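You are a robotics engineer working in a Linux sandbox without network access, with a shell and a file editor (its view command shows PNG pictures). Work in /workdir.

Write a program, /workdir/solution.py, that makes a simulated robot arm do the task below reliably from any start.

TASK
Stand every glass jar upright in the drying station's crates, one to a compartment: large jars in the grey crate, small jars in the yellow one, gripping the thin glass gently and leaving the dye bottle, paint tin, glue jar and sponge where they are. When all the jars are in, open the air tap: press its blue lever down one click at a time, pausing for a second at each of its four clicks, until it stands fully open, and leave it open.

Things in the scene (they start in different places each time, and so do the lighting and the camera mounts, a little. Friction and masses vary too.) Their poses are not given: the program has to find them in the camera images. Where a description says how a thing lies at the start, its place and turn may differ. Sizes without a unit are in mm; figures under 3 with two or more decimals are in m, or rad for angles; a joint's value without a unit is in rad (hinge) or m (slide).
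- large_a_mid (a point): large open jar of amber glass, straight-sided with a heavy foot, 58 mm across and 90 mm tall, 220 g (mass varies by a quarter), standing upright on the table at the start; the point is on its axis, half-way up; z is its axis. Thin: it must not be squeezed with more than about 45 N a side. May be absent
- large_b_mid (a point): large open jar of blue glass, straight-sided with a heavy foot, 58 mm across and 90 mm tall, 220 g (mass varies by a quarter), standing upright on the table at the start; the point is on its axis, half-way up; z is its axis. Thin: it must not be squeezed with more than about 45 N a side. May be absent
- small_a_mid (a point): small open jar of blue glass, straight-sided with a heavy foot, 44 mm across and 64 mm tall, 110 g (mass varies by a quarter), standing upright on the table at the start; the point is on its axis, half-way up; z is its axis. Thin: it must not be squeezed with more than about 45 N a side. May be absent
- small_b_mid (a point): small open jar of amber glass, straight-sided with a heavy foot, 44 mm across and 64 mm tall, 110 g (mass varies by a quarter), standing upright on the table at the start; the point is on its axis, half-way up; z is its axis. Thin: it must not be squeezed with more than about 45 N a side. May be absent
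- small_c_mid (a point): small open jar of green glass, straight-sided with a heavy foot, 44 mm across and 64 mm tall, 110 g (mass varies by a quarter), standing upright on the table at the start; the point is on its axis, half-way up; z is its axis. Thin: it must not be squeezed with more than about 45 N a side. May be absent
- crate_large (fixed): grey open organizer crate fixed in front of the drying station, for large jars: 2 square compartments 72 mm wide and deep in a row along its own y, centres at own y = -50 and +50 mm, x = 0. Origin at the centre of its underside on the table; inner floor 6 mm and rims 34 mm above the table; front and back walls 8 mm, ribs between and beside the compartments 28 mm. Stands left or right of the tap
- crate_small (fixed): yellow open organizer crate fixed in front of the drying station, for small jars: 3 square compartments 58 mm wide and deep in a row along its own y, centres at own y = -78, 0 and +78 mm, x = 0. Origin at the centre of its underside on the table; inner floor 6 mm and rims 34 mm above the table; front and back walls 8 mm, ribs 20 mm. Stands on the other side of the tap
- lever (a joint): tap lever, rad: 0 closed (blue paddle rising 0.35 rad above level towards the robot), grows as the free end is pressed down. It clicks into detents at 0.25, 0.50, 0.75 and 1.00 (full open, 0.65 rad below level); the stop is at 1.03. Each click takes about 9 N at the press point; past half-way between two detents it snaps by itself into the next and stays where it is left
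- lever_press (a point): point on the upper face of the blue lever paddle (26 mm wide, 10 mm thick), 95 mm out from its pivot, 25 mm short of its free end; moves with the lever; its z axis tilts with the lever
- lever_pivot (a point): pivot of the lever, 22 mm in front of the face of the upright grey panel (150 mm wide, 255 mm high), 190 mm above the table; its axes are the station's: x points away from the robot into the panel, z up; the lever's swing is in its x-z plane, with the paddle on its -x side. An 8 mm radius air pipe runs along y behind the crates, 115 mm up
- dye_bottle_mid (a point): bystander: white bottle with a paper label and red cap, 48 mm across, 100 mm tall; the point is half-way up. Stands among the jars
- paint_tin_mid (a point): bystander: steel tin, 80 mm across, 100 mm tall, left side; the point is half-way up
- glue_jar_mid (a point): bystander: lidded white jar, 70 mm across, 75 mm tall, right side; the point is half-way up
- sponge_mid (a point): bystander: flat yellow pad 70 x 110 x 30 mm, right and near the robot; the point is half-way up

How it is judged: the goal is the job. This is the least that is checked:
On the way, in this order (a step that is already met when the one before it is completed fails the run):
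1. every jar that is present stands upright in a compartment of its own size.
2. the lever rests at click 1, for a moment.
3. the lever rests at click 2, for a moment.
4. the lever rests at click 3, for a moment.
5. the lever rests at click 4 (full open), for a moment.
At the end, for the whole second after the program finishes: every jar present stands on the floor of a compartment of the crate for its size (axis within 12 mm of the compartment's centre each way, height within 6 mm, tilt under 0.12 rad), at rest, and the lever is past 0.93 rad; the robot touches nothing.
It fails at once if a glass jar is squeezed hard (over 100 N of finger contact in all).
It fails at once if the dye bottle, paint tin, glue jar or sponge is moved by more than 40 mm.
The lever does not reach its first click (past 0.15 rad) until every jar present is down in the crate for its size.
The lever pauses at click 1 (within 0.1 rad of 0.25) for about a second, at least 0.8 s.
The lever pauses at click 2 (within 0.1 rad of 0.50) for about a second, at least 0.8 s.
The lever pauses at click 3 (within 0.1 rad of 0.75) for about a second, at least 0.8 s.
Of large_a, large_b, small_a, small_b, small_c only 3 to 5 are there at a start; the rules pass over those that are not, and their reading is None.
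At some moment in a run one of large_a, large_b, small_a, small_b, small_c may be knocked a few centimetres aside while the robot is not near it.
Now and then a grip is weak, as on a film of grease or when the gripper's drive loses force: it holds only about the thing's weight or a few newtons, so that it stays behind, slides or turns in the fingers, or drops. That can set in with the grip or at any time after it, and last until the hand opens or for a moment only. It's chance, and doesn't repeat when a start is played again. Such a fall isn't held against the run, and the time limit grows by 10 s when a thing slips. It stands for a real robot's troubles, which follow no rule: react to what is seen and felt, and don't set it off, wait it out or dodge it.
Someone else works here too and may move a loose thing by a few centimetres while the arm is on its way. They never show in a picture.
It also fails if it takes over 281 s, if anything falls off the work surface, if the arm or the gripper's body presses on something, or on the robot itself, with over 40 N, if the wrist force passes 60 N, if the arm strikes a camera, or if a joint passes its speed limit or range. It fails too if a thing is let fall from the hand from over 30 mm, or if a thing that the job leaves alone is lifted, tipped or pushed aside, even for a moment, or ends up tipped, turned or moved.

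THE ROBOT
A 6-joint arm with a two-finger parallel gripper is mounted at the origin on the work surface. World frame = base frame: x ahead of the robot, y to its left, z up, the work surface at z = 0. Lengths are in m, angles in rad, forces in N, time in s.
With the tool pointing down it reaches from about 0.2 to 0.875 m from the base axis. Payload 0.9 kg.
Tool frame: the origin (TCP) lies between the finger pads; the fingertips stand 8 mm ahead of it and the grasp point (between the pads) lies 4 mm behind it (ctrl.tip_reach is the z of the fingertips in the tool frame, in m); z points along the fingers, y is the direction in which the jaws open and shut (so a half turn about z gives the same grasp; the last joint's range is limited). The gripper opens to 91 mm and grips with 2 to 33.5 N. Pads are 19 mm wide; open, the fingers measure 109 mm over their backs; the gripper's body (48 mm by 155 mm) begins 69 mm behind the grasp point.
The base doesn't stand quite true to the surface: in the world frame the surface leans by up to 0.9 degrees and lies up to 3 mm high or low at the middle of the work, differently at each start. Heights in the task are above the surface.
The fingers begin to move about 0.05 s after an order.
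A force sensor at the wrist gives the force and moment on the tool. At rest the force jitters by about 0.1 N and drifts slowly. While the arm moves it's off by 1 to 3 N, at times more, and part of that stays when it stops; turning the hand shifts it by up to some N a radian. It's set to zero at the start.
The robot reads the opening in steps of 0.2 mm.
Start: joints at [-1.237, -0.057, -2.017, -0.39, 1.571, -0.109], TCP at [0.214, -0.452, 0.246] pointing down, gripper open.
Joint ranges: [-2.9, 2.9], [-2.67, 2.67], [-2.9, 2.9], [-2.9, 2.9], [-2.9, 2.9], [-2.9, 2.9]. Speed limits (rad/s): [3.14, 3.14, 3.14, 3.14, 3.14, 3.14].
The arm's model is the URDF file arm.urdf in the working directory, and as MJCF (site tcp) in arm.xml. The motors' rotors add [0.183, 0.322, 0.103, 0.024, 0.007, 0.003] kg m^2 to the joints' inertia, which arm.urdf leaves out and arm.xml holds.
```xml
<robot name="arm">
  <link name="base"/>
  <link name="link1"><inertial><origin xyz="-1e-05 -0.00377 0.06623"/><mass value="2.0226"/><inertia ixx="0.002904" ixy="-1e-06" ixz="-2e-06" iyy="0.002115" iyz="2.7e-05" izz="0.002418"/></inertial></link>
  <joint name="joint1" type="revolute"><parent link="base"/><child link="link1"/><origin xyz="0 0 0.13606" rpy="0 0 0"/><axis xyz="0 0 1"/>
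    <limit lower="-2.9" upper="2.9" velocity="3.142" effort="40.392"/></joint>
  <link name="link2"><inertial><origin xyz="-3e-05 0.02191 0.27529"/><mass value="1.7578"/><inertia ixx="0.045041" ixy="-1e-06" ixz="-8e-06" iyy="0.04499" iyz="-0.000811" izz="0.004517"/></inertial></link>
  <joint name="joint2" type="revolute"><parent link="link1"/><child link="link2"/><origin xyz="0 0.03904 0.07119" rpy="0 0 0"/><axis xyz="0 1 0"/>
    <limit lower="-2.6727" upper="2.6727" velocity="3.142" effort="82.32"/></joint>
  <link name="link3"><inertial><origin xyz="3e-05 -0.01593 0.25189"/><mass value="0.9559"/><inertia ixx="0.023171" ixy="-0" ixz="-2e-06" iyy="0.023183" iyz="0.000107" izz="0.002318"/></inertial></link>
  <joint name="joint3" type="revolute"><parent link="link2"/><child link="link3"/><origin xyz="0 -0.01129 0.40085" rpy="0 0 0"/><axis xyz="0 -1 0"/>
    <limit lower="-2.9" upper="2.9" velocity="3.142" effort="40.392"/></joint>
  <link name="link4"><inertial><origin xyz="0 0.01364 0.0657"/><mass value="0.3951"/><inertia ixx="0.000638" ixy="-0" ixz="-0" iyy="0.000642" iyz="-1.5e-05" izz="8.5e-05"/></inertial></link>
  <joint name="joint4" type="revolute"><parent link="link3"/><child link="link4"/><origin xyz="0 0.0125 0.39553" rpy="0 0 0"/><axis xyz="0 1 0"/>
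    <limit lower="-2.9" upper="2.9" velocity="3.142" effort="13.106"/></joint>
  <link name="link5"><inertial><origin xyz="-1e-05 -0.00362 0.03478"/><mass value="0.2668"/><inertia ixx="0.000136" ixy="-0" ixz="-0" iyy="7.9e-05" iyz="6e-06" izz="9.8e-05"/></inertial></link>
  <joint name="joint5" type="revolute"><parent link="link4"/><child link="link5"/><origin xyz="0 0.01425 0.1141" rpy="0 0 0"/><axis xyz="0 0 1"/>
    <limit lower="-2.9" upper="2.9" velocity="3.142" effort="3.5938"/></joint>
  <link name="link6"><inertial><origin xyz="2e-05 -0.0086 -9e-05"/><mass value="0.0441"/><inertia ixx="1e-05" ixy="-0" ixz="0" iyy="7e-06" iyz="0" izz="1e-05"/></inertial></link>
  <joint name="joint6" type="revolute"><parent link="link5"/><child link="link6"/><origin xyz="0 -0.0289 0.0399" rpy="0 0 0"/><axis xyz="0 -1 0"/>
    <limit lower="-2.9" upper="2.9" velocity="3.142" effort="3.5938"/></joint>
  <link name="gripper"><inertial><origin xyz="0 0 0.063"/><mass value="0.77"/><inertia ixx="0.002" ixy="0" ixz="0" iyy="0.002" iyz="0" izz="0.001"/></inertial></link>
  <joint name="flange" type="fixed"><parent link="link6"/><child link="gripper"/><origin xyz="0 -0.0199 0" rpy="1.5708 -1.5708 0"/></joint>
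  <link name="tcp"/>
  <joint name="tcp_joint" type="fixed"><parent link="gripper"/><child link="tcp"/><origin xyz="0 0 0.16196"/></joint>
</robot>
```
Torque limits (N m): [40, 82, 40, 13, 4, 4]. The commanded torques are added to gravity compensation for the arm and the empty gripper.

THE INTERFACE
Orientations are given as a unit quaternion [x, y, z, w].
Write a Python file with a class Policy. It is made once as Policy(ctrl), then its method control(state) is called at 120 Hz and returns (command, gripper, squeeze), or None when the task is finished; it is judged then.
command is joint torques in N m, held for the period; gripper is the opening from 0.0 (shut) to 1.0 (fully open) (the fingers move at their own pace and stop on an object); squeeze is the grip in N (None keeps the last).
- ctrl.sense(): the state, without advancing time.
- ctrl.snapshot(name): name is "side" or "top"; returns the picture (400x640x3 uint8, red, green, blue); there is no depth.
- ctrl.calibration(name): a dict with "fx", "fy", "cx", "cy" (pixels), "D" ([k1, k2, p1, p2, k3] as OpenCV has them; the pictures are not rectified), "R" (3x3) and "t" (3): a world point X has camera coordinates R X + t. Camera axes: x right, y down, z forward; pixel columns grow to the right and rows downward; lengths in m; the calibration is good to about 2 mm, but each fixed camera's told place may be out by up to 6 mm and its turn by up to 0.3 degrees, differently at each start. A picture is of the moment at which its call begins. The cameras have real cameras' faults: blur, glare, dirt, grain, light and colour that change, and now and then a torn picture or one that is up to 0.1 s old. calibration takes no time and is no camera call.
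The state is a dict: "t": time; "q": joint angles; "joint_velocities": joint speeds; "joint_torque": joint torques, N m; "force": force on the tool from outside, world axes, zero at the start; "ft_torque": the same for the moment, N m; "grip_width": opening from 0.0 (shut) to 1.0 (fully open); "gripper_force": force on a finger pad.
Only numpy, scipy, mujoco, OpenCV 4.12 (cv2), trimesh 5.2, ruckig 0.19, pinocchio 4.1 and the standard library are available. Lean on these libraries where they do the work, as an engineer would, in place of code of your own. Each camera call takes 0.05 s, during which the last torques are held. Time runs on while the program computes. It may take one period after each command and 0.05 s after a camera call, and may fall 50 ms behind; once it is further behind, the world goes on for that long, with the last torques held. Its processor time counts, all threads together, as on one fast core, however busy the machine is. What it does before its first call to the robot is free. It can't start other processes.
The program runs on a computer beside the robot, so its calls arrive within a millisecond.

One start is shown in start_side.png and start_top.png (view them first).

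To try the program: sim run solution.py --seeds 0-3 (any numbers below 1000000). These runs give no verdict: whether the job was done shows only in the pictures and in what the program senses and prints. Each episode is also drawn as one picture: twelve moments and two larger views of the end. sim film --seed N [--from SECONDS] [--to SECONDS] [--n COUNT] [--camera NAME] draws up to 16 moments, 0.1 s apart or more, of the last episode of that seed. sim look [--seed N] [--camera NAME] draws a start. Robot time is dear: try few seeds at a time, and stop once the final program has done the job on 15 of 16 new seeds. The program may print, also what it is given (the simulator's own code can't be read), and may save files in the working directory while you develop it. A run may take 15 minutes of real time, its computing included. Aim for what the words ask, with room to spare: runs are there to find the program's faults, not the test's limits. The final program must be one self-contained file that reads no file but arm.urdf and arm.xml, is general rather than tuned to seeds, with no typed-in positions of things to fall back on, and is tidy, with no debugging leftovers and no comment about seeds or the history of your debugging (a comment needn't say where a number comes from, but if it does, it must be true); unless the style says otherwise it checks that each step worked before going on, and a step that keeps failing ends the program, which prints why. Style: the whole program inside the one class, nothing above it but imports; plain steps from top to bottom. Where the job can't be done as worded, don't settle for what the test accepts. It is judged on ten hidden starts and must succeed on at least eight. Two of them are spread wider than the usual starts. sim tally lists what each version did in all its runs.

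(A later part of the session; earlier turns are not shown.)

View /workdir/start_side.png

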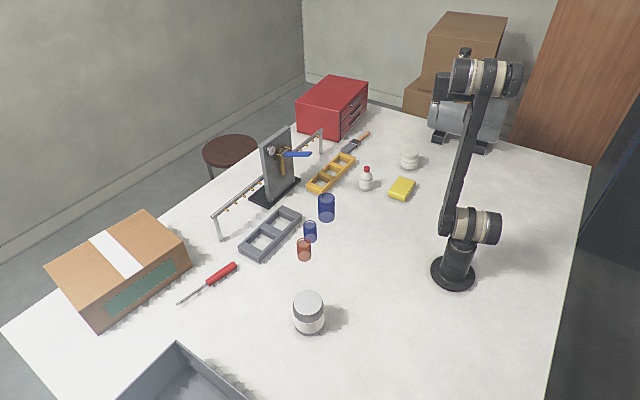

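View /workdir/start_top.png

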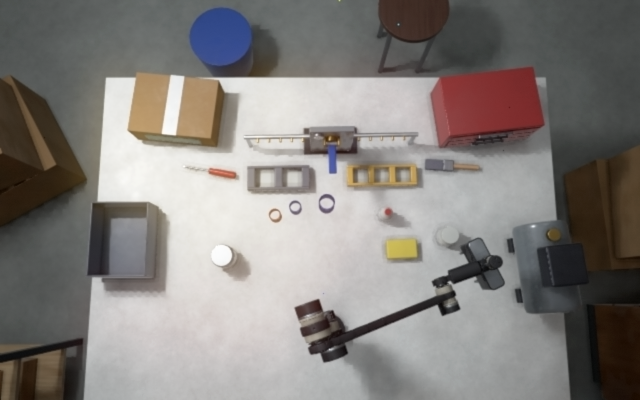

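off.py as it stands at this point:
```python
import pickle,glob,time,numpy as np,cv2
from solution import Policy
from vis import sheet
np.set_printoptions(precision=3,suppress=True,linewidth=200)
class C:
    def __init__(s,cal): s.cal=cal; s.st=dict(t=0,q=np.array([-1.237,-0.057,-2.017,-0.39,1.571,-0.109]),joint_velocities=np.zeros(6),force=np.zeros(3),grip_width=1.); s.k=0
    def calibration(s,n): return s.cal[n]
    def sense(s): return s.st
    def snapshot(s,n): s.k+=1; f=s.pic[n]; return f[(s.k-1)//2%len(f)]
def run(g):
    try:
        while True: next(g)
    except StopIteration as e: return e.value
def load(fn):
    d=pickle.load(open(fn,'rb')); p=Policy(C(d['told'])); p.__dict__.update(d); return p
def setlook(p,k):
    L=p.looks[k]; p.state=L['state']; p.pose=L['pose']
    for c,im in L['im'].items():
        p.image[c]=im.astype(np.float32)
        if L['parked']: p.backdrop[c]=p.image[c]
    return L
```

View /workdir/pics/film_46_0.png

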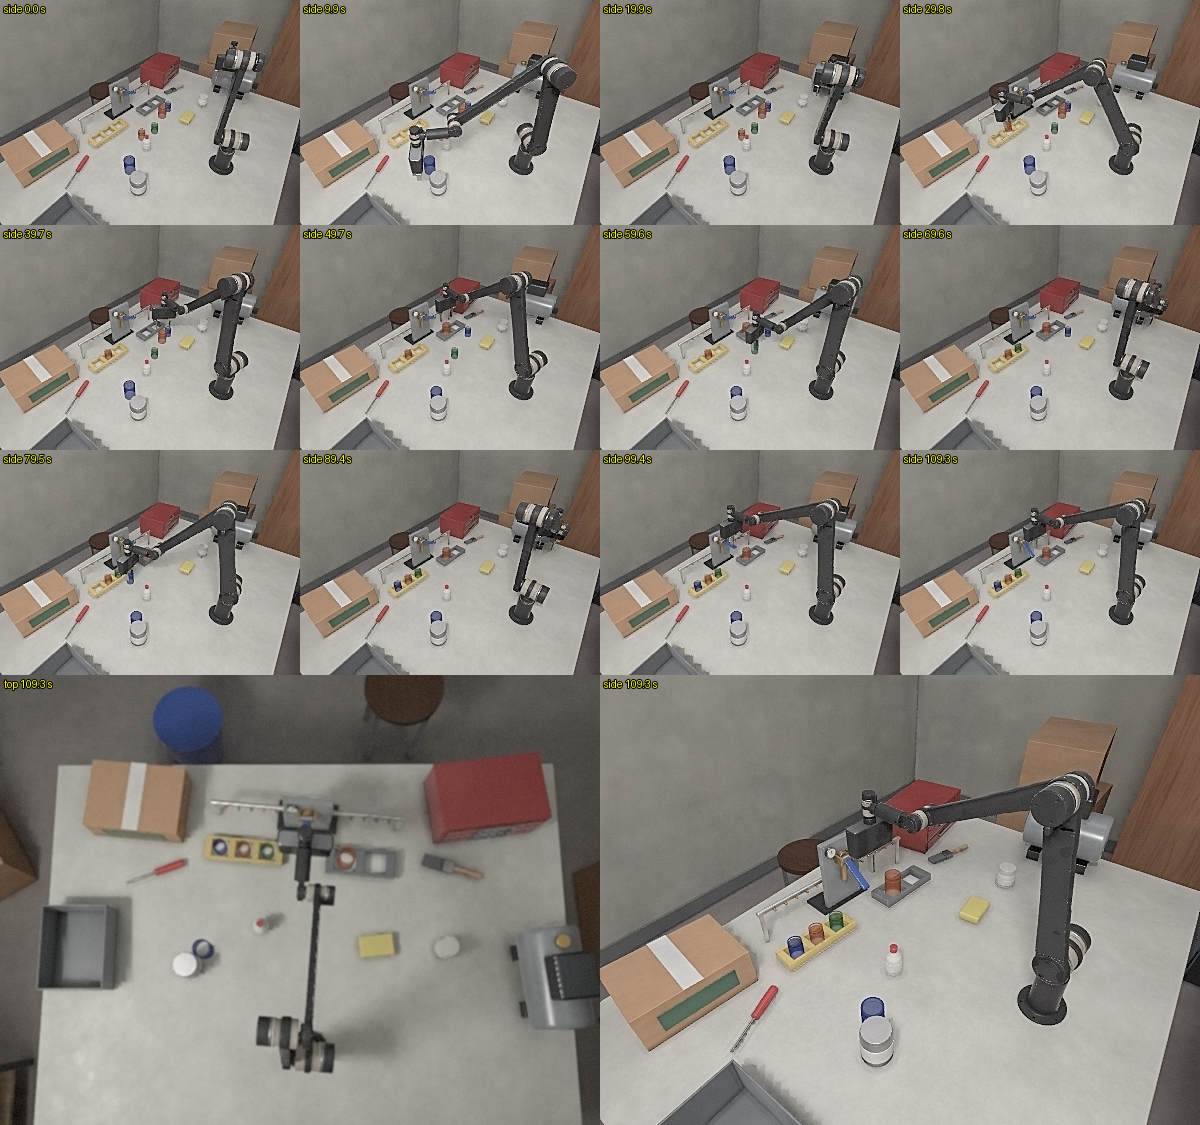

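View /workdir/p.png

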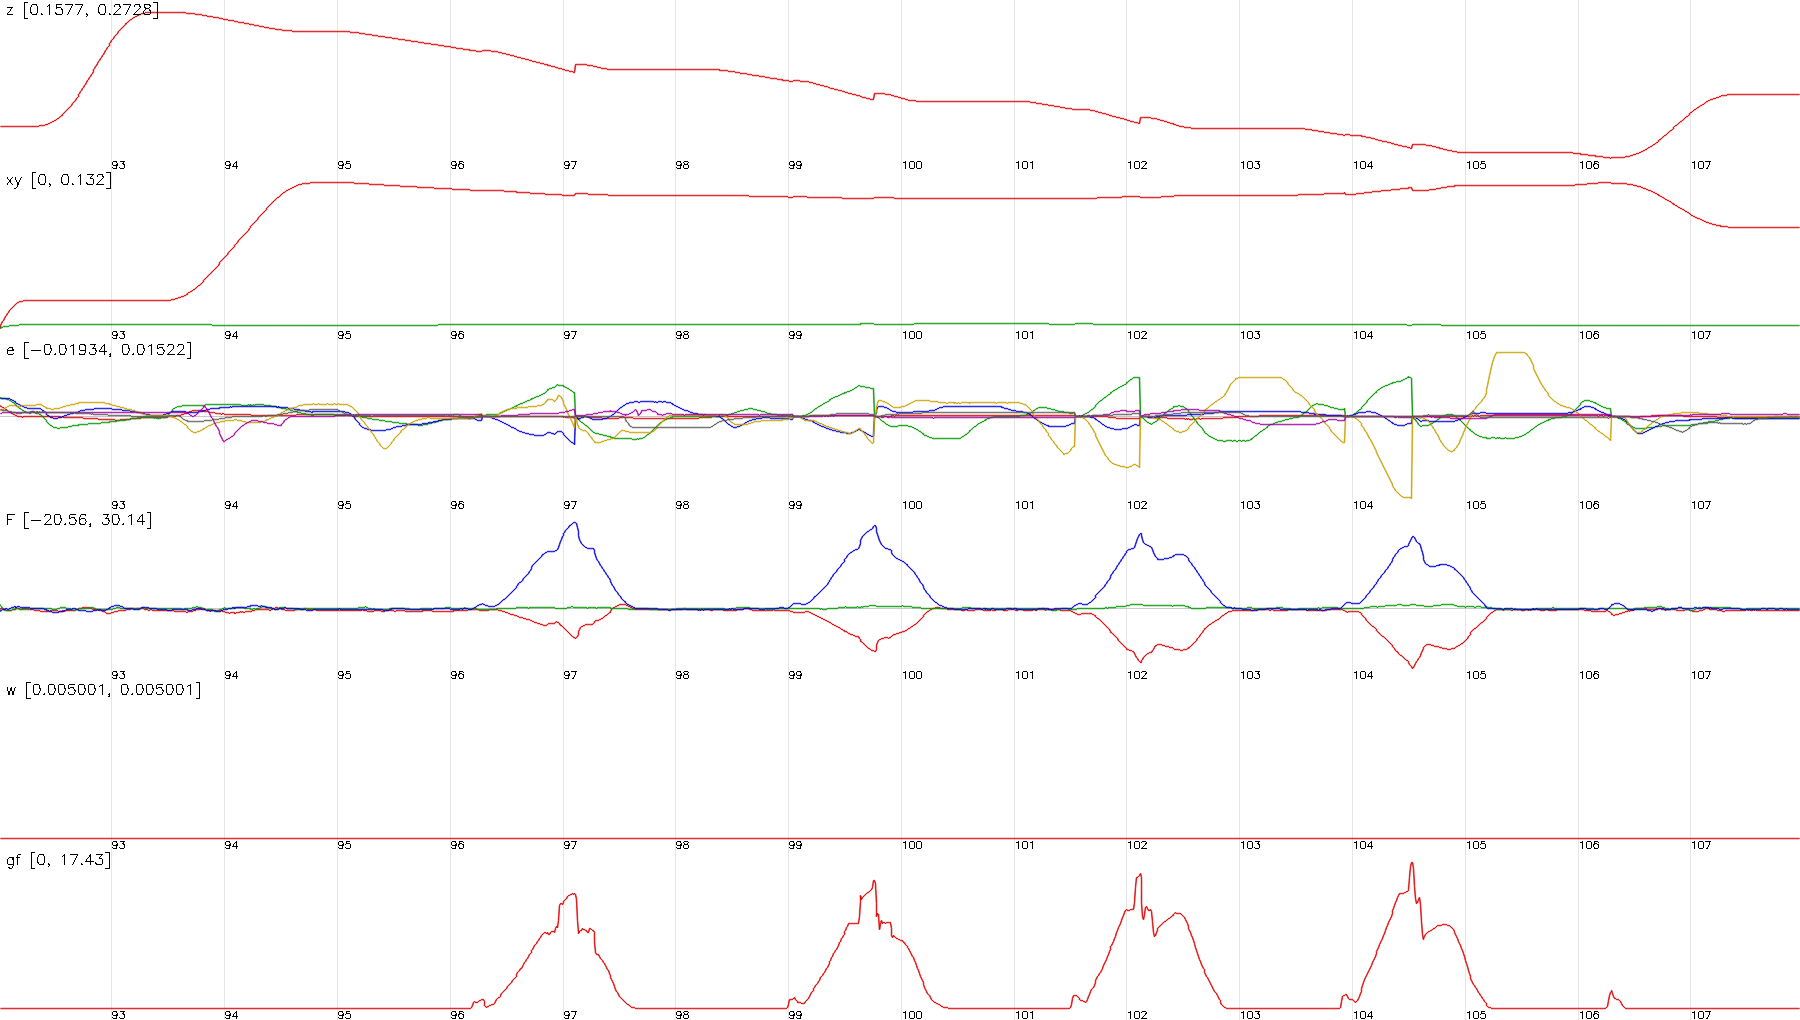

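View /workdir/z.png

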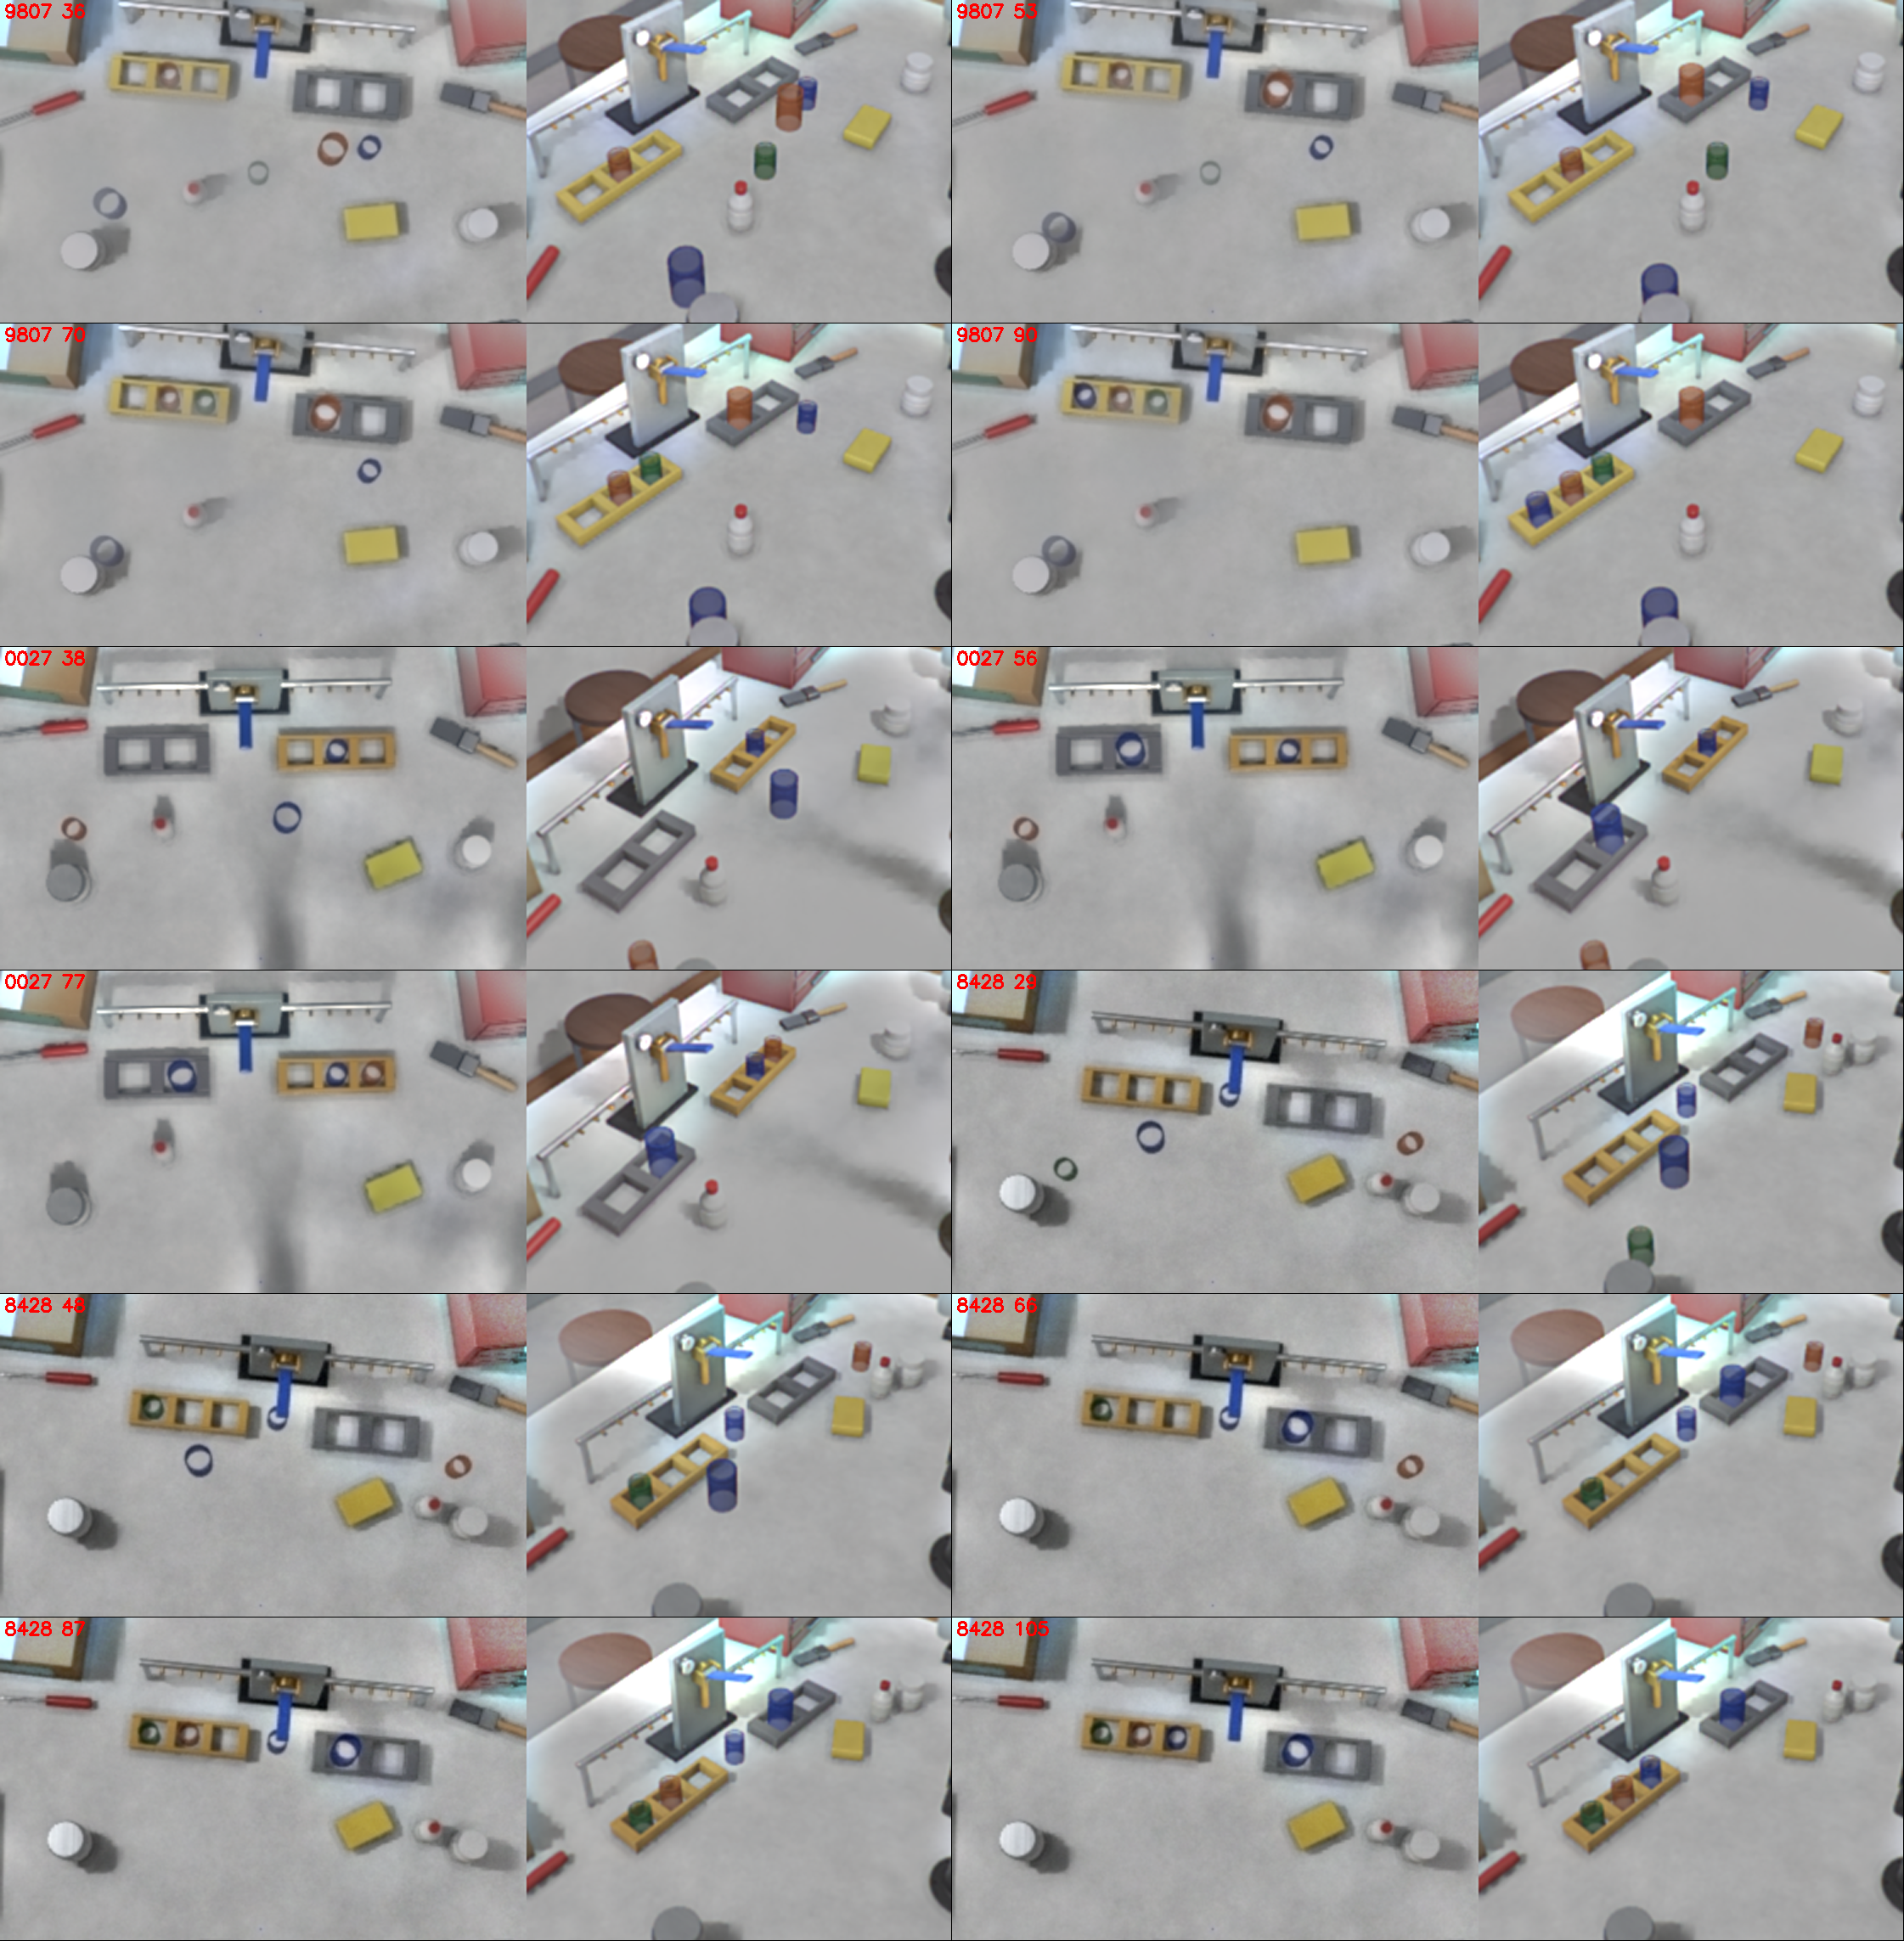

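```bash
cd /workdir; cat > a5.py <<'E'
import sys
from off import *
p=load(sys.argv[1]); L=p.log; m=(L[:,0]>float(sys.argv[2]))&(L[:,0]<float(sys.argv[3])); L=L[m][::6]
S=p.crate_frame(p.station)
for l in L:
    T=p.tool_frame(l[17:23]); p.pose=np.r_[T[:3,3],0,0]; a=p.lever_reading(); b=.35-a
    F=l[12:15]@S[:3,:3]; n=np.array([np.sin(b),0,np.cos(b)]); u=np.array([-np.cos(b),0,np.sin(b)])
    print('%.2f a %.3f Fn %.1f Fr %.1f Fy %.1f  pad %.1f'%(l[0],a,F@n,F@u,F[1],l[16]),(np.linalg.solve(S,T[:,3])[:3]*1000).round(1))
E
python a5.py data/r_225529807.pkl 96 100.6
```

```bash
cd /workdir; sim film --seed 0 --from 96 --to 99 --n 6; sim film --help | head -3
```

```text
96.01 a -0.023 Fn -0.4 Fr 0.8 Fy 0.2  pad 0.0 [-86.5  -0.  245. ]
96.06 a -0.016 Fn -0.4 Fr 0.5 Fy 0.0  pad 0.0 [-86.8  -0.  244.3]
96.11 a -0.010 Fn -0.3 Fr 0.5 Fy 0.1  pad 0.0 [-87.1  -0.  243.7]
96.16 a -0.003 Fn -0.3 Fr 0.3 Fy 0.1  pad 0.0 [-87.3  -0.  243. ]
96.21 a 0.004 Fn 0.0 Fr 0.2 Fy 0.0  pad 0.7 [-87.5  -0.  242.4]
96.26 a 0.005 Fn 1.1 Fr 0.9 Fy -0.2  pad 0.9 [-87.5  -0.  242.3]
96.31 a 0.004 Fn 1.1 Fr 1.0 Fy -0.2  pad 0.3 [-87.6  -0.  242.4]
96.36 a 0.004 Fn 0.6 Fr 0.5 Fy -0.3  pad 0.4 [-87.6  -0.  242.3]
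96.41 a 0.006 Fn 1.0 Fr 0.7 Fy -0.1  pad 1.0 [-87.6  -0.  242.2]
96.46 a 0.008 Fn 2.1 Fr 1.6 Fy 0.2  pad 1.7 [-87.7  -0.  242. ]
96.51 a 0.011 Fn 3.6 Fr 2.8 Fy -0.0  pad 2.5 [-87.7  -0.  241.7]
96.56 a 0.015 Fn 5.3 Fr 4.1 Fy 0.0  pad 3.4 [-87.9  -0.  241.3]
96.61 a 0.020 Fn 7.2 Fr 5.5 Fy 0.0  pad 4.4 [-88.   -0.  240.8]
96.66 a 0.025 Fn 9.1 Fr 6.6 Fy -0.0  pad 5.4 [-88.2  -0.  240.3]
96.71 a 0.031 Fn 11.5 Fr 8.0 Fy -0.0  pad 6.5 [-88.4  -0.  239.7]
96.76 a 0.038 Fn 13.9 Fr 9.6 Fy 0.0  pad 7.6 [-88.7  -0.  239. ]
96.81 a 0.046 Fn 15.8 Fr 10.7 Fy -0.1  pad 8.6 [-88.9  -0.  238.2]
96.86 a 0.054 Fn 17.3 Fr 11.1 Fy -0.2  pad 9.0 [-89.3  -0.  237.4]
96.91 a 0.061 Fn 17.8 Fr 10.5 Fy -0.2  pad 9.1 [-89.5  -0.  236.7]
96.96 a 0.070 Fn 19.2 Fr 10.5 Fy -0.4  pad 10.5 [-89.8  -0.  235.8]
97.01 a 0.084 Fn 23.5 Fr 13.2 Fy -0.5  pad 12.7 [-90.2  -0.  234.5]
97.06 a 0.098 Fn 25.7 Fr 15.6 Fy -0.4  pad 13.4 [-90.6  -0.  233. ]
97.11 a 0.113 Fn 26.9 Fr 16.9 Fy -0.5  pad 13.6 [-91.    0.  231.5]
97.16 a 0.123 Fn 21.3 Fr 11.6 Fy -0.4  pad 9.3 [-91.5  -0.  230.4]
97.21 a 0.136 Fn 19.6 Fr 9.8 Fy -0.2  pad 9.3 [-91.8   0.  229.1]
97.26 a 0.152 Fn 19.3 Fr 9.4 Fy -0.1  pad 9.3 [-92.2   0.  227.6]
97.31 a 0.165 Fn 15.9 Fr 7.0 Fy -0.1  pad 6.4 [-92.5   0.  226.2]
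97.36 a 0.177 Fn 12.9 Fr 5.3 Fy 0.2  pad 5.4 [-92.9   0.  225. ]
97.41 a 0.188 Fn 10.1 Fr 3.1 Fy 0.2  pad 4.2 [-93.1   0.  223.9]
97.46 a 0.197 Fn 7.1 Fr 0.5 Fy 0.0  pad 2.6 [-93.4   0.  223. ]
97.51 a 0.202 Fn 4.3 Fr -0.9 Fy 0.1  pad 1.2 [-93.6   0.  222.4]
97.56 a 0.207 Fn 2.3 Fr -1.1 Fy 0.2  pad 0.6 [-93.9  -0.  221.9]
97.61 a 0.210 Fn 0.8 Fr -0.3 Fy -0.2  pad 0.1 [-94.2  -0.  221.6]
97.66 a 0.210 Fn 0.1 Fr 0.2 Fy 0.0  pad 0.0 [-94.2   0.1 221.6]
97.71 a 0.210 Fn 0.0 Fr 0.3 Fy 0.1  pad 0.0 [-94.3  -0.  221.7]
97.76 a 0.203 Fn 0.0 Fr 0.2 Fy -0.0  pad 0.0 [-94.2  -0.1 222.3]
97.81 a 0.195 Fn 0.0 Fr 0.3 Fy -0.4  pad 0.0 [-94.2   0.  223.2]
97.86 a 0.186 Fn -0.2 Fr 0.2 Fy -0.4  pad 0.0 [-93.9   0.2 224.1]
97.91 a 0.178 Fn -0.3 Fr 0.1 Fy -0.3  pad 0.0 [-93.6   0.2 224.9]
97.96 a 0.172 Fn -0.4 Fr 0.2 Fy -0.2  pad 0.0 [-93.4   0.2 225.5]
98.01 a 0.167 Fn -0.2 Fr 0.2 Fy -0.1  pad 0.0 [-93.1   0.3 226. ]
98.06 a 0.164 Fn -0.2 Fr 0.1 Fy 0.2  pad 0.0 [-92.8   0.2 226.3]
98.11 a 0.161 Fn -0.4 Fr 0.2 Fy 0.2  pad 0.0 [-92.7   0.3 226.6]
98.16 a 0.159 Fn -0.3 Fr 0.2 Fy 0.1  pad 0.0 [-92.5   0.2 226.8]
98.21 a 0.158 Fn -0.5 Fr 0.2 Fy 0.1  pad 0.0 [-92.4   0.2 226.9]
98.26 a 0.157 Fn -0.4 Fr 0.2 Fy 0.1  pad 0.0 [-92.3   0.1 227. ]
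98.31 a 0.157 Fn -0.3 Fr 0.4 Fy 0.2  pad 0.0 [-92.3   0.  227.1]
98.36 a 0.156 Fn -0.2 Fr 0.4 Fy 0.2  pad 0.0 [-92.2  -0.  227.2]
98.41 a 0.155 Fn -0.3 Fr 0.3 Fy 0.1  pad 0.0 [-92.1  -0.  227.2]
98.46 a 0.153 Fn -0.2 Fr 0.5 Fy -0.1  pad 0.0 [-91.9   0.  227.4]
98.51 a 0.155 Fn -0.2 Fr 0.5 Fy -0.0  pad 0.0 [-92.    0.  227.2]
98.56 a 0.162 Fn -0.3 Fr 0.3 Fy 0.4  pad 0.0 [-92.3  -0.  226.6]
98.61 a 0.170 Fn -0.1 Fr 0.0 Fy 0.5  pad 0.0 [-92.7  -0.  225.7]
98.66 a 0.179 Fn -0.0 Fr 0.2 Fy 0.2  pad 0.0 [-93.   -0.  224.8]
98.71 a 0.188 Fn -0.0 Fr 0.5 Fy 0.0  pad 0.0 [-93.2  -0.1 223.8]
98.76 a 0.199 Fn -0.3 Fr 0.5 Fy -0.0  pad 0.0 [-93.4  -0.1 222.8]
98.81 a 0.208 Fn -0.0 Fr 0.5 Fy -0.2  pad 0.0 [-93.5  -0.1 221.8]
98.86 a 0.217 Fn 0.1 Fr 0.5 Fy -0.3  pad 0.0 [-93.6  -0.1 220.9]
98.91 a 0.225 Fn 0.2 Fr 0.6 Fy 0.1  pad 0.0 [-93.7  -0.1 220.1]
98.96 a 0.232 Fn 0.2 Fr 0.7 Fy -0.0  pad 0.0 [-93.7  -0.1 219.3]
99.01 a 0.239 Fn 0.5 Fr 0.8 Fy 0.1  pad 1.0 [-93.8  -0.1 218.6]
99.06 a 0.241 Fn 1.8 Fr 1.4 Fy -0.1  pad 1.0 [-93.8  -0.1 218.5]
99.11 a 0.241 Fn 1.6 Fr 1.4 Fy -0.1  pad 0.7 [-93.8  -0.1 218.4]
99.16 a 0.242 Fn 1.6 Fr 1.2 Fy -0.0  pad 0.9 [-93.8  -0.1 218.3]
99.21 a 0.244 Fn 2.9 Fr 2.0 Fy -0.1  pad 2.0 [-93.8  -0.1 218.1]
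99.26 a 0.248 Fn 4.7 Fr 3.0 Fy -0.3  pad 2.9 [-93.9  -0.1 217.8]
99.31 a 0.253 Fn 6.8 Fr 4.3 Fy -0.5  pad 4.1 [-93.9  -0.1 217.3]
99.36 a 0.258 Fn 9.0 Fr 5.4 Fy -0.5  pad 5.3 [-94.   -0.1 216.7]
99.41 a 0.265 Fn 11.7 Fr 6.7 Fy -0.5  pad 6.6 [-94.   -0.1 216. ]
99.46 a 0.272 Fn 14.2 Fr 8.0 Fy -0.2  pad 7.9 [-94.1  -0.1 215.3]
99.51 a 0.281 Fn 16.9 Fr 9.0 Fy -0.1  pad 9.2 [-94.2  -0.1 214.4]
99.56 a 0.290 Fn 19.1 Fr 10.2 Fy -0.4  pad 10.0 [-94.3  -0.1 213.4]
99.61 a 0.299 Fn 20.2 Fr 10.7 Fy -0.3  pad 10.1 [-94.4  -0.1 212.6]
99.66 a 0.311 Fn 24.5 Fr 12.7 Fy -0.6  pad 13.2 [-94.5  -0.1 211.3]
99.71 a 0.325 Fn 26.6 Fr 14.3 Fy -0.4  pad 13.8 [-94.6  -0.1 210. ]
99.76 a 0.341 Fn 28.8 Fr 15.0 Fy -0.5  pad 15.3 [-94.6  -0.1 208.6]
99.81 a 0.351 Fn 23.7 Fr 10.8 Fy -0.4  pad 9.4 [-94.8  -0.1 207.6]
99.86 a 0.361 Fn 21.2 Fr 9.8 Fy -0.2  pad 10.1 [-94.8  -0.1 206.6]
99.91 a 0.372 Fn 20.3 Fr 9.4 Fy -0.2  pad 9.5 [-94.8  -0.1 205.5]
99.96 a 0.383 Fn 17.8 Fr 8.2 Fy -0.1  pad 8.3 [-94.8  -0.1 204.5]
100.01 a 0.395 Fn 16.8 Fr 7.3 Fy 0.2  pad 8.0 [-94.8  -0.1 203.4]
100.06 a 0.408 Fn 15.4 Fr 6.3 Fy 0.0  pad 7.2 [-94.8  -0.1 202.2]
100.11 a 0.420 Fn 13.3 Fr 4.9 Fy 0.0  pad 6.0 [-94.8  -0.1 201.2]
100.16 a 0.430 Fn 10.2 Fr 3.3 Fy -0.0  pad 4.1 [-94.8  -0.1 200.3]
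100.21 a 0.437 Fn 6.9 Fr 1.4 Fy -0.0  pad 2.5 [-94.8  -0.1 199.7]
100.26 a 0.442 Fn 4.1 Fr -0.0 Fy 0.2  pad 1.3 [-94.9  -0.1 199.3]
100.31 a 0.446 Fn 2.0 Fr -0.5 Fy 0.1  pad 0.6 [-95.1  -0.1 198.9]
100.36 a 0.449 Fn 1.0 Fr -0.3 Fy 0.0  pad 0.2 [-95.3  -0.1 198.6]
100.41 a 0.451 Fn 0.2 Fr 0.2 Fy 0.0  pad 0.0 [-95.4  -0.1 198.5]
100.46 a 0.451 Fn -0.0 Fr 0.4 Fy -0.0  pad 0.0 [-95.4  -0.1 198.5]
100.51 a 0.451 Fn -0.2 Fr 0.4 Fy 0.1  pad 0.0 [-95.4  -0.1 198.5]
100.56 a 0.446 Fn -0.2 Fr 0.5 Fy 0.3  pad 0.0 [-95.4  -0.1 198.9]
```

```text
picture: /workdir/pics/part_0_0.png
usage: sim film [-h] [--seed SEED] [--from START] [--to STOP] [--n N]
                [--camera CAMERA]
```

```bash
cd /workdir; cat > a6.py <<'E'
import sys
from off import *
for fn in sys.argv[1:]:
    p=load(fn)
    for k in [k for k,L in enumerate(p.looks) if L['parked']][2:]:
        setlook(p,k); o=[]
        ch={c:p.image[c]/(p.empty_crates[c]+.1) for c in p.CAMERAS}
        ch={c:(p.image[c]+.1)/(p.empty_crates[c]+.1) for c in p.CAMERAS}
        for s in p.slots:
            hid=[p.jar_solid(j.size,j.xy) for j in p.first_jars]+p.bystanders
            a,ma=p.fit_jar(['top'],s.size,s.xy+p.lattice(2,2,.004),foot=.006,images=ch)
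            r,h,_=p.JARS[s.size]
            hid.append(p.cylinder(p.frame(*a),r*.8,0,.008))
            b,mb=p.fit_jar(['side'],s.size,a,hid,foot=.006,images=ch)
            o.append('%s %.2f %.2f %s %s'%(s.size[0],ma,mb,((a-s.xy)*1000).round().astype(int),((b-a)*1000).round().astype(int)))
        print(fn[-8:-4],' | '.join(o))
E
export OMP_NUM_THREADS=1 OPENBLAS_NUM_THREADS=1; python a6.py data/r_*
python - <<'E'
from off import *
p=load('data/r_225529807.pkl'); k=[k for k,L in enumerate(p.looks) if L['parked']][-1]; setlook(p,k)
f=p.fit_jar
def g(c,size,st,*a,**kw):
    r=f(c,size,st,*a,**kw); r2=f(c,size,st,p.bystanders); print(c,size,r,r2); return r
p.fit_jar=g; p.find_loose_jars()
p=load('data/r_225538428.pkl'); k=[k for k,L in enumerate(p.looks) if L['parked']][1]; setlook(p,k); p.jars=p.find_loose_jars(); setlook(p,k+1)
f=p.fit_jar
def g(c,size,st,*a,**kw):
    r=f(c,size,st,*a,**kw); print(c,size,r); return r
p.fit_jar=g
for j in p.jars: print(j,p.has_moved(j))
E
```

```text
9316 s 0.08 0.01 [-7  4] [ 1 -3] | s 0.82 0.58 [ 0 -1] [-1  3] | s 0.01 0.00 [ 1 -5] [-2  8] | l 0.01 0.01 [-1 -1] [-4 10] | l 0.01 0.02 [ 0 -1] [-6  0]
9316 s 0.08 0.00 [3 7] [ -1 -17] | s 0.82 0.59 [ 0 -1] [-1  3] | s 0.01 0.00 [ 7 -6] [-7  9] | l 0.02 0.00 [-3  6] [-7 -3] | l 0.83 0.67 [ 1 -1] [0 1]
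9316 s 0.88 0.62 [ 8 -9] [-2  4] | s 0.82 0.38 [ 0 -1] [-1  3] | s 0.01 0.01 [-6 -2] [-2 -8] | l 0.04 0.00 [1 6] [-13   3] | l 0.83 0.67 [ 1 -1] [0 1]
0027 s 0.01 0.00 [1 1] [ -2 -13] | s 0.84 0.42 [1 0] [-1  1] | s 0.02 0.00 [-5 -3] [-3 -3] | l 0.01 0.01 [ 1 -1] [ 0 -4] | l 0.01 0.02 [0 5] [3 1]
0027 s 0.01 0.03 [-9 -5] [ 7 -1] | s 0.84 0.41 [1 0] [-1  1] | s 0.01 0.00 [ 0 -5] [-2 11] | l 0.86 0.20 [1 0] [-5  3] | l 0.01 0.00 [11  4] [-13  14]
0027 s 0.85 0.37 [2 0] [-1  1] | s 0.84 0.32 [1 0] [-2  2] | s 0.01 0.00 [-5  6] [0 3] | l 0.84 0.40 [-7 -7] [-3  1] | l 0.01 0.01 [ 1 10] [ 7 -2]
9807 s 0.00 0.00 [-3  8] [ -4 -10] | s 0.75 0.66 [ 3 -1] [-2  1] | s 0.01 0.01 [ 7 -1] [-1  1] | l 0.01 0.02 [-7 -5] [-4 -2] | l 0.01 0.01 [7 5] [-2  2]
9807 s 0.01 0.01 [ 8 -7] [-9  3] | s 0.76 0.66 [ 3 -1] [-2  0] | s 0.04 0.01 [ 1 -1] [10 -2] | l 0.04 0.00 [4 4] [ 0 -6] | l 0.77 0.50 [ 0 -1] [-1  1]
9807 s 0.83 0.68 [ 2 -1] [-1  0] | s 0.76 0.66 [ 3 -1] [-2  0] | s 0.05 0.03 [3 4] [-10   7] | l 0.03 0.01 [2 3] [-8  8] | l 0.77 0.50 [ 0 -1] [-1  1]
9807 s 0.83 0.68 [ 2 -1] [-1  0] | s 0.75 0.66 [ 3 -1] [-2  1] | s 0.83 0.51 [ 2 -1] [-1  0] | l 0.03 0.01 [0 4] [-8 11] | l 0.77 0.50 [ 0 -1] [-1  1]
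8428 s 0.07 0.01 [9 0] [1 1] | s 0.06 0.03 [8 3] [-7  3] | s 0.05 0.01 [-9 10] [-6  0] | l 0.01 0.01 [ 0 -1] [-8  1] | l 0.03 0.01 [-6  5] [6 1]
8428 s 0.10 0.01 [8 4] [ 2 -5] | s 0.06 0.00 [5 1] [  1 -12] | s 0.83 0.52 [1 0] [0 0] | l 0.02 0.03 [-3  7] [4 3] | l 0.03 0.01 [-4  0] [-2  4]
8428 s 0.02 0.00 [-3  7] [21 -1] | s 0.02 0.01 [-8  8] [  1 -10] | s 0.81 0.57 [-5  7] [-1  0] | l 0.02 0.00 [3 1] [-6 -9] | l 0.79 0.51 [ 1 -1] [-1  2]
8428 s 0.02 0.01 [-6 -8] [12  5] | s 0.72 0.44 [ 0 -1] [1 1] | s 0.80 0.58 [-5  7] [-1  0] | l 0.03 0.01 [3 5] [-2 14] | l 0.78 0.51 [ 1 -2] [-1  2]
8428 s 0.79 0.31 [1 0] [-1  1] | s 0.72 0.43 [ 0 -1] [1 1] | s 0.81 0.58 [-5  7] [-1  0] | l 0.05 0.00 [ -2 -11] [ -3 -25] | l 0.79 0.51 [ 1 -2] [-1  2]
['top'] large (array([0.317, 0.331]), np.float64(0.5939007177584725)) (array([0.317, 0.331]), np.float64(0.7347405896853779))
['side'] large (array([0.317, 0.329]), np.float64(0.4155049062833551)) (array([0.316, 0.33 ]), np.float64(0.9261958449070196))
['top'] large (array([ 0.58, -0.46]), np.float64(0.0786523730359332)) (array([ 0.58, -0.46]), np.float64(0.0786523730359332))
['side'] large (array([ 0.599, -0.489]), np.float64(0.21087171848924724)) (array([ 0.599, -0.489]), np.float64(0.21087171848924724))
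['top'] large (array([0.642, 0.082]), np.float64(0.2923945359452117)) (array([0.638, 0.085]), np.float64(0.10831738511667943))
['side'] large (array([0.66 , 0.106]), np.float64(0.13411022007853457)) (array([0.66 , 0.106]), np.float64(0.13411022007853457))
['top'] large (array([ 0.312, -0.186]), np.float64(0.21860789403807468)) (array([ 0.312, -0.186]), np.float64(0.21860789403807468))
['side'] large (array([ 0.306, -0.177]), np.float64(0.07433355727261348)) (array([ 0.306, -0.177]), np.float64(0.07433355727261493))
['top'] small (array([ 0.731, -0.295]), np.float64(0.04030760782386178)) (array([ 0.731, -0.295]), np.float64(0.04030760782386178))
['side'] small (array([ 0.744, -0.313]), np.float64(0.08023608902140023)) (array([ 0.744, -0.313]), np.float64(0.08023608902140023))
['top'] small (array([0.692, 0.422]), np.float64(0.10346994959330791)) (array([0.692, 0.422]), np.float64(0.10346994959330791))
['side'] small (array([0.703, 0.426]), np.float64(0.10500297054464502)) (array([0.703, 0.426]), np.float64(0.10500297054464502))
['top'] small (array([0.812, 0.07 ]), np.float64(0.1045454962852782)) (array([0.812, 0.07 ]), np.float64(0.10452211854137672))
['side'] small (array([0.817, 0.072]), np.float64(0.09564663840620657)) (array([0.817, 0.072]), np.float64(0.09564663840620657))
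['top'] small (array([ 0.698, -0.576]), np.float64(0.06088036941293051)) (array([ 0.698, -0.576]), np.float64(0.06088036941293051))
['side'] small (array([ 0.697, -0.601]), np.float64(0.08908082838282694)) (array([ 0.697, -0.601]), np.float64(0.08908082838282694))
['top'] small (array([0.394, 0.137]), np.float64(0.2078720386927766)) (array([0.391, 0.135]), np.float64(0.14464321283950132))
['side'] small (array([0.387, 0.153]), np.float64(0.16998272227751166)) (array([0.382, 0.155]), np.float64(0.42905759385998954))
['top'] small (array([ 0.591, -0.472]), np.float64(0.23803750026846804)) (array([ 0.591, -0.472]), np.float64(0.23803750026846804))
['side'] small (array([ 0.607, -0.494]), np.float64(0.30088041990701464)) (array([ 0.607, -0.494]), np.float64(0.30088041990701464))
['top'] small (array([0.654, 0.076]), np.float64(0.2862711936579001)) (array([0.659, 0.085]), np.float64(0.09786992371863679))
['side'] small (array([0.64 , 0.066]), np.float64(0.18673729955105312)) (array([0.64 , 0.066]), np.float64(0.18673729955105312))
['top'] small (array([ 0.708, -0.615]), np.float64(0.05923883326919632)) (array([ 0.708, -0.615]), np.float64(0.05923883326919632))
['side'] small (array([ 0.696, -0.603]), np.float64(0.07987515151934699)) (array([ 0.696, -0.603]), np.float64(0.07987515151934699))
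['side'] small (array([ 0.441, -0.415]), np.float64(0.8645172186854333))
['side'] small (array([ 0.44 , -0.412]), np.float64(0.3118234817996436))
namespace(size='small', xy=array([ 0.442, -0.416]), match=np.float64(0.8817878855919014), side_xy=array([ 0.441, -0.415]), side_match=np.float64(0.8645172186854269)) True
['side'] large (array([0.443, 0.143]), np.float64(0.7170671786222826))
['side'] large (array([0.443, 0.143]), np.float64(0.47636316321089145))
namespace(size='large', xy=array([0.443, 0.142]), match=np.float64(0.8646304726181381), side_xy=array([0.443, 0.142]), side_match=np.float64(0.7488245536501074)) False
['side'] small (array([ 0.542, -0.026]), np.float64(0.6800295347061063))
['side'] small (array([ 0.543, -0.027]), np.float64(0.5382651993495369))
namespace(size='small', xy=array([ 0.542, -0.025]), match=np.float64(0.9095503894272974), side_xy=array([ 0.542, -0.026]), side_match=np.float64(0.6800295345910268)) False
['side'] small (array([0.373, 0.321]), np.float64(0.5991158440947487))
['side'] small (array([0.373, 0.321]), np.float64(0.6111312703433158))
namespace(size='small', xy=array([0.373, 0.322]), match=np.float64(0.8817713499885027), side_xy=array([0.373, 0.322]), side_match=np.float64(0.6682403271009094)) False
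```

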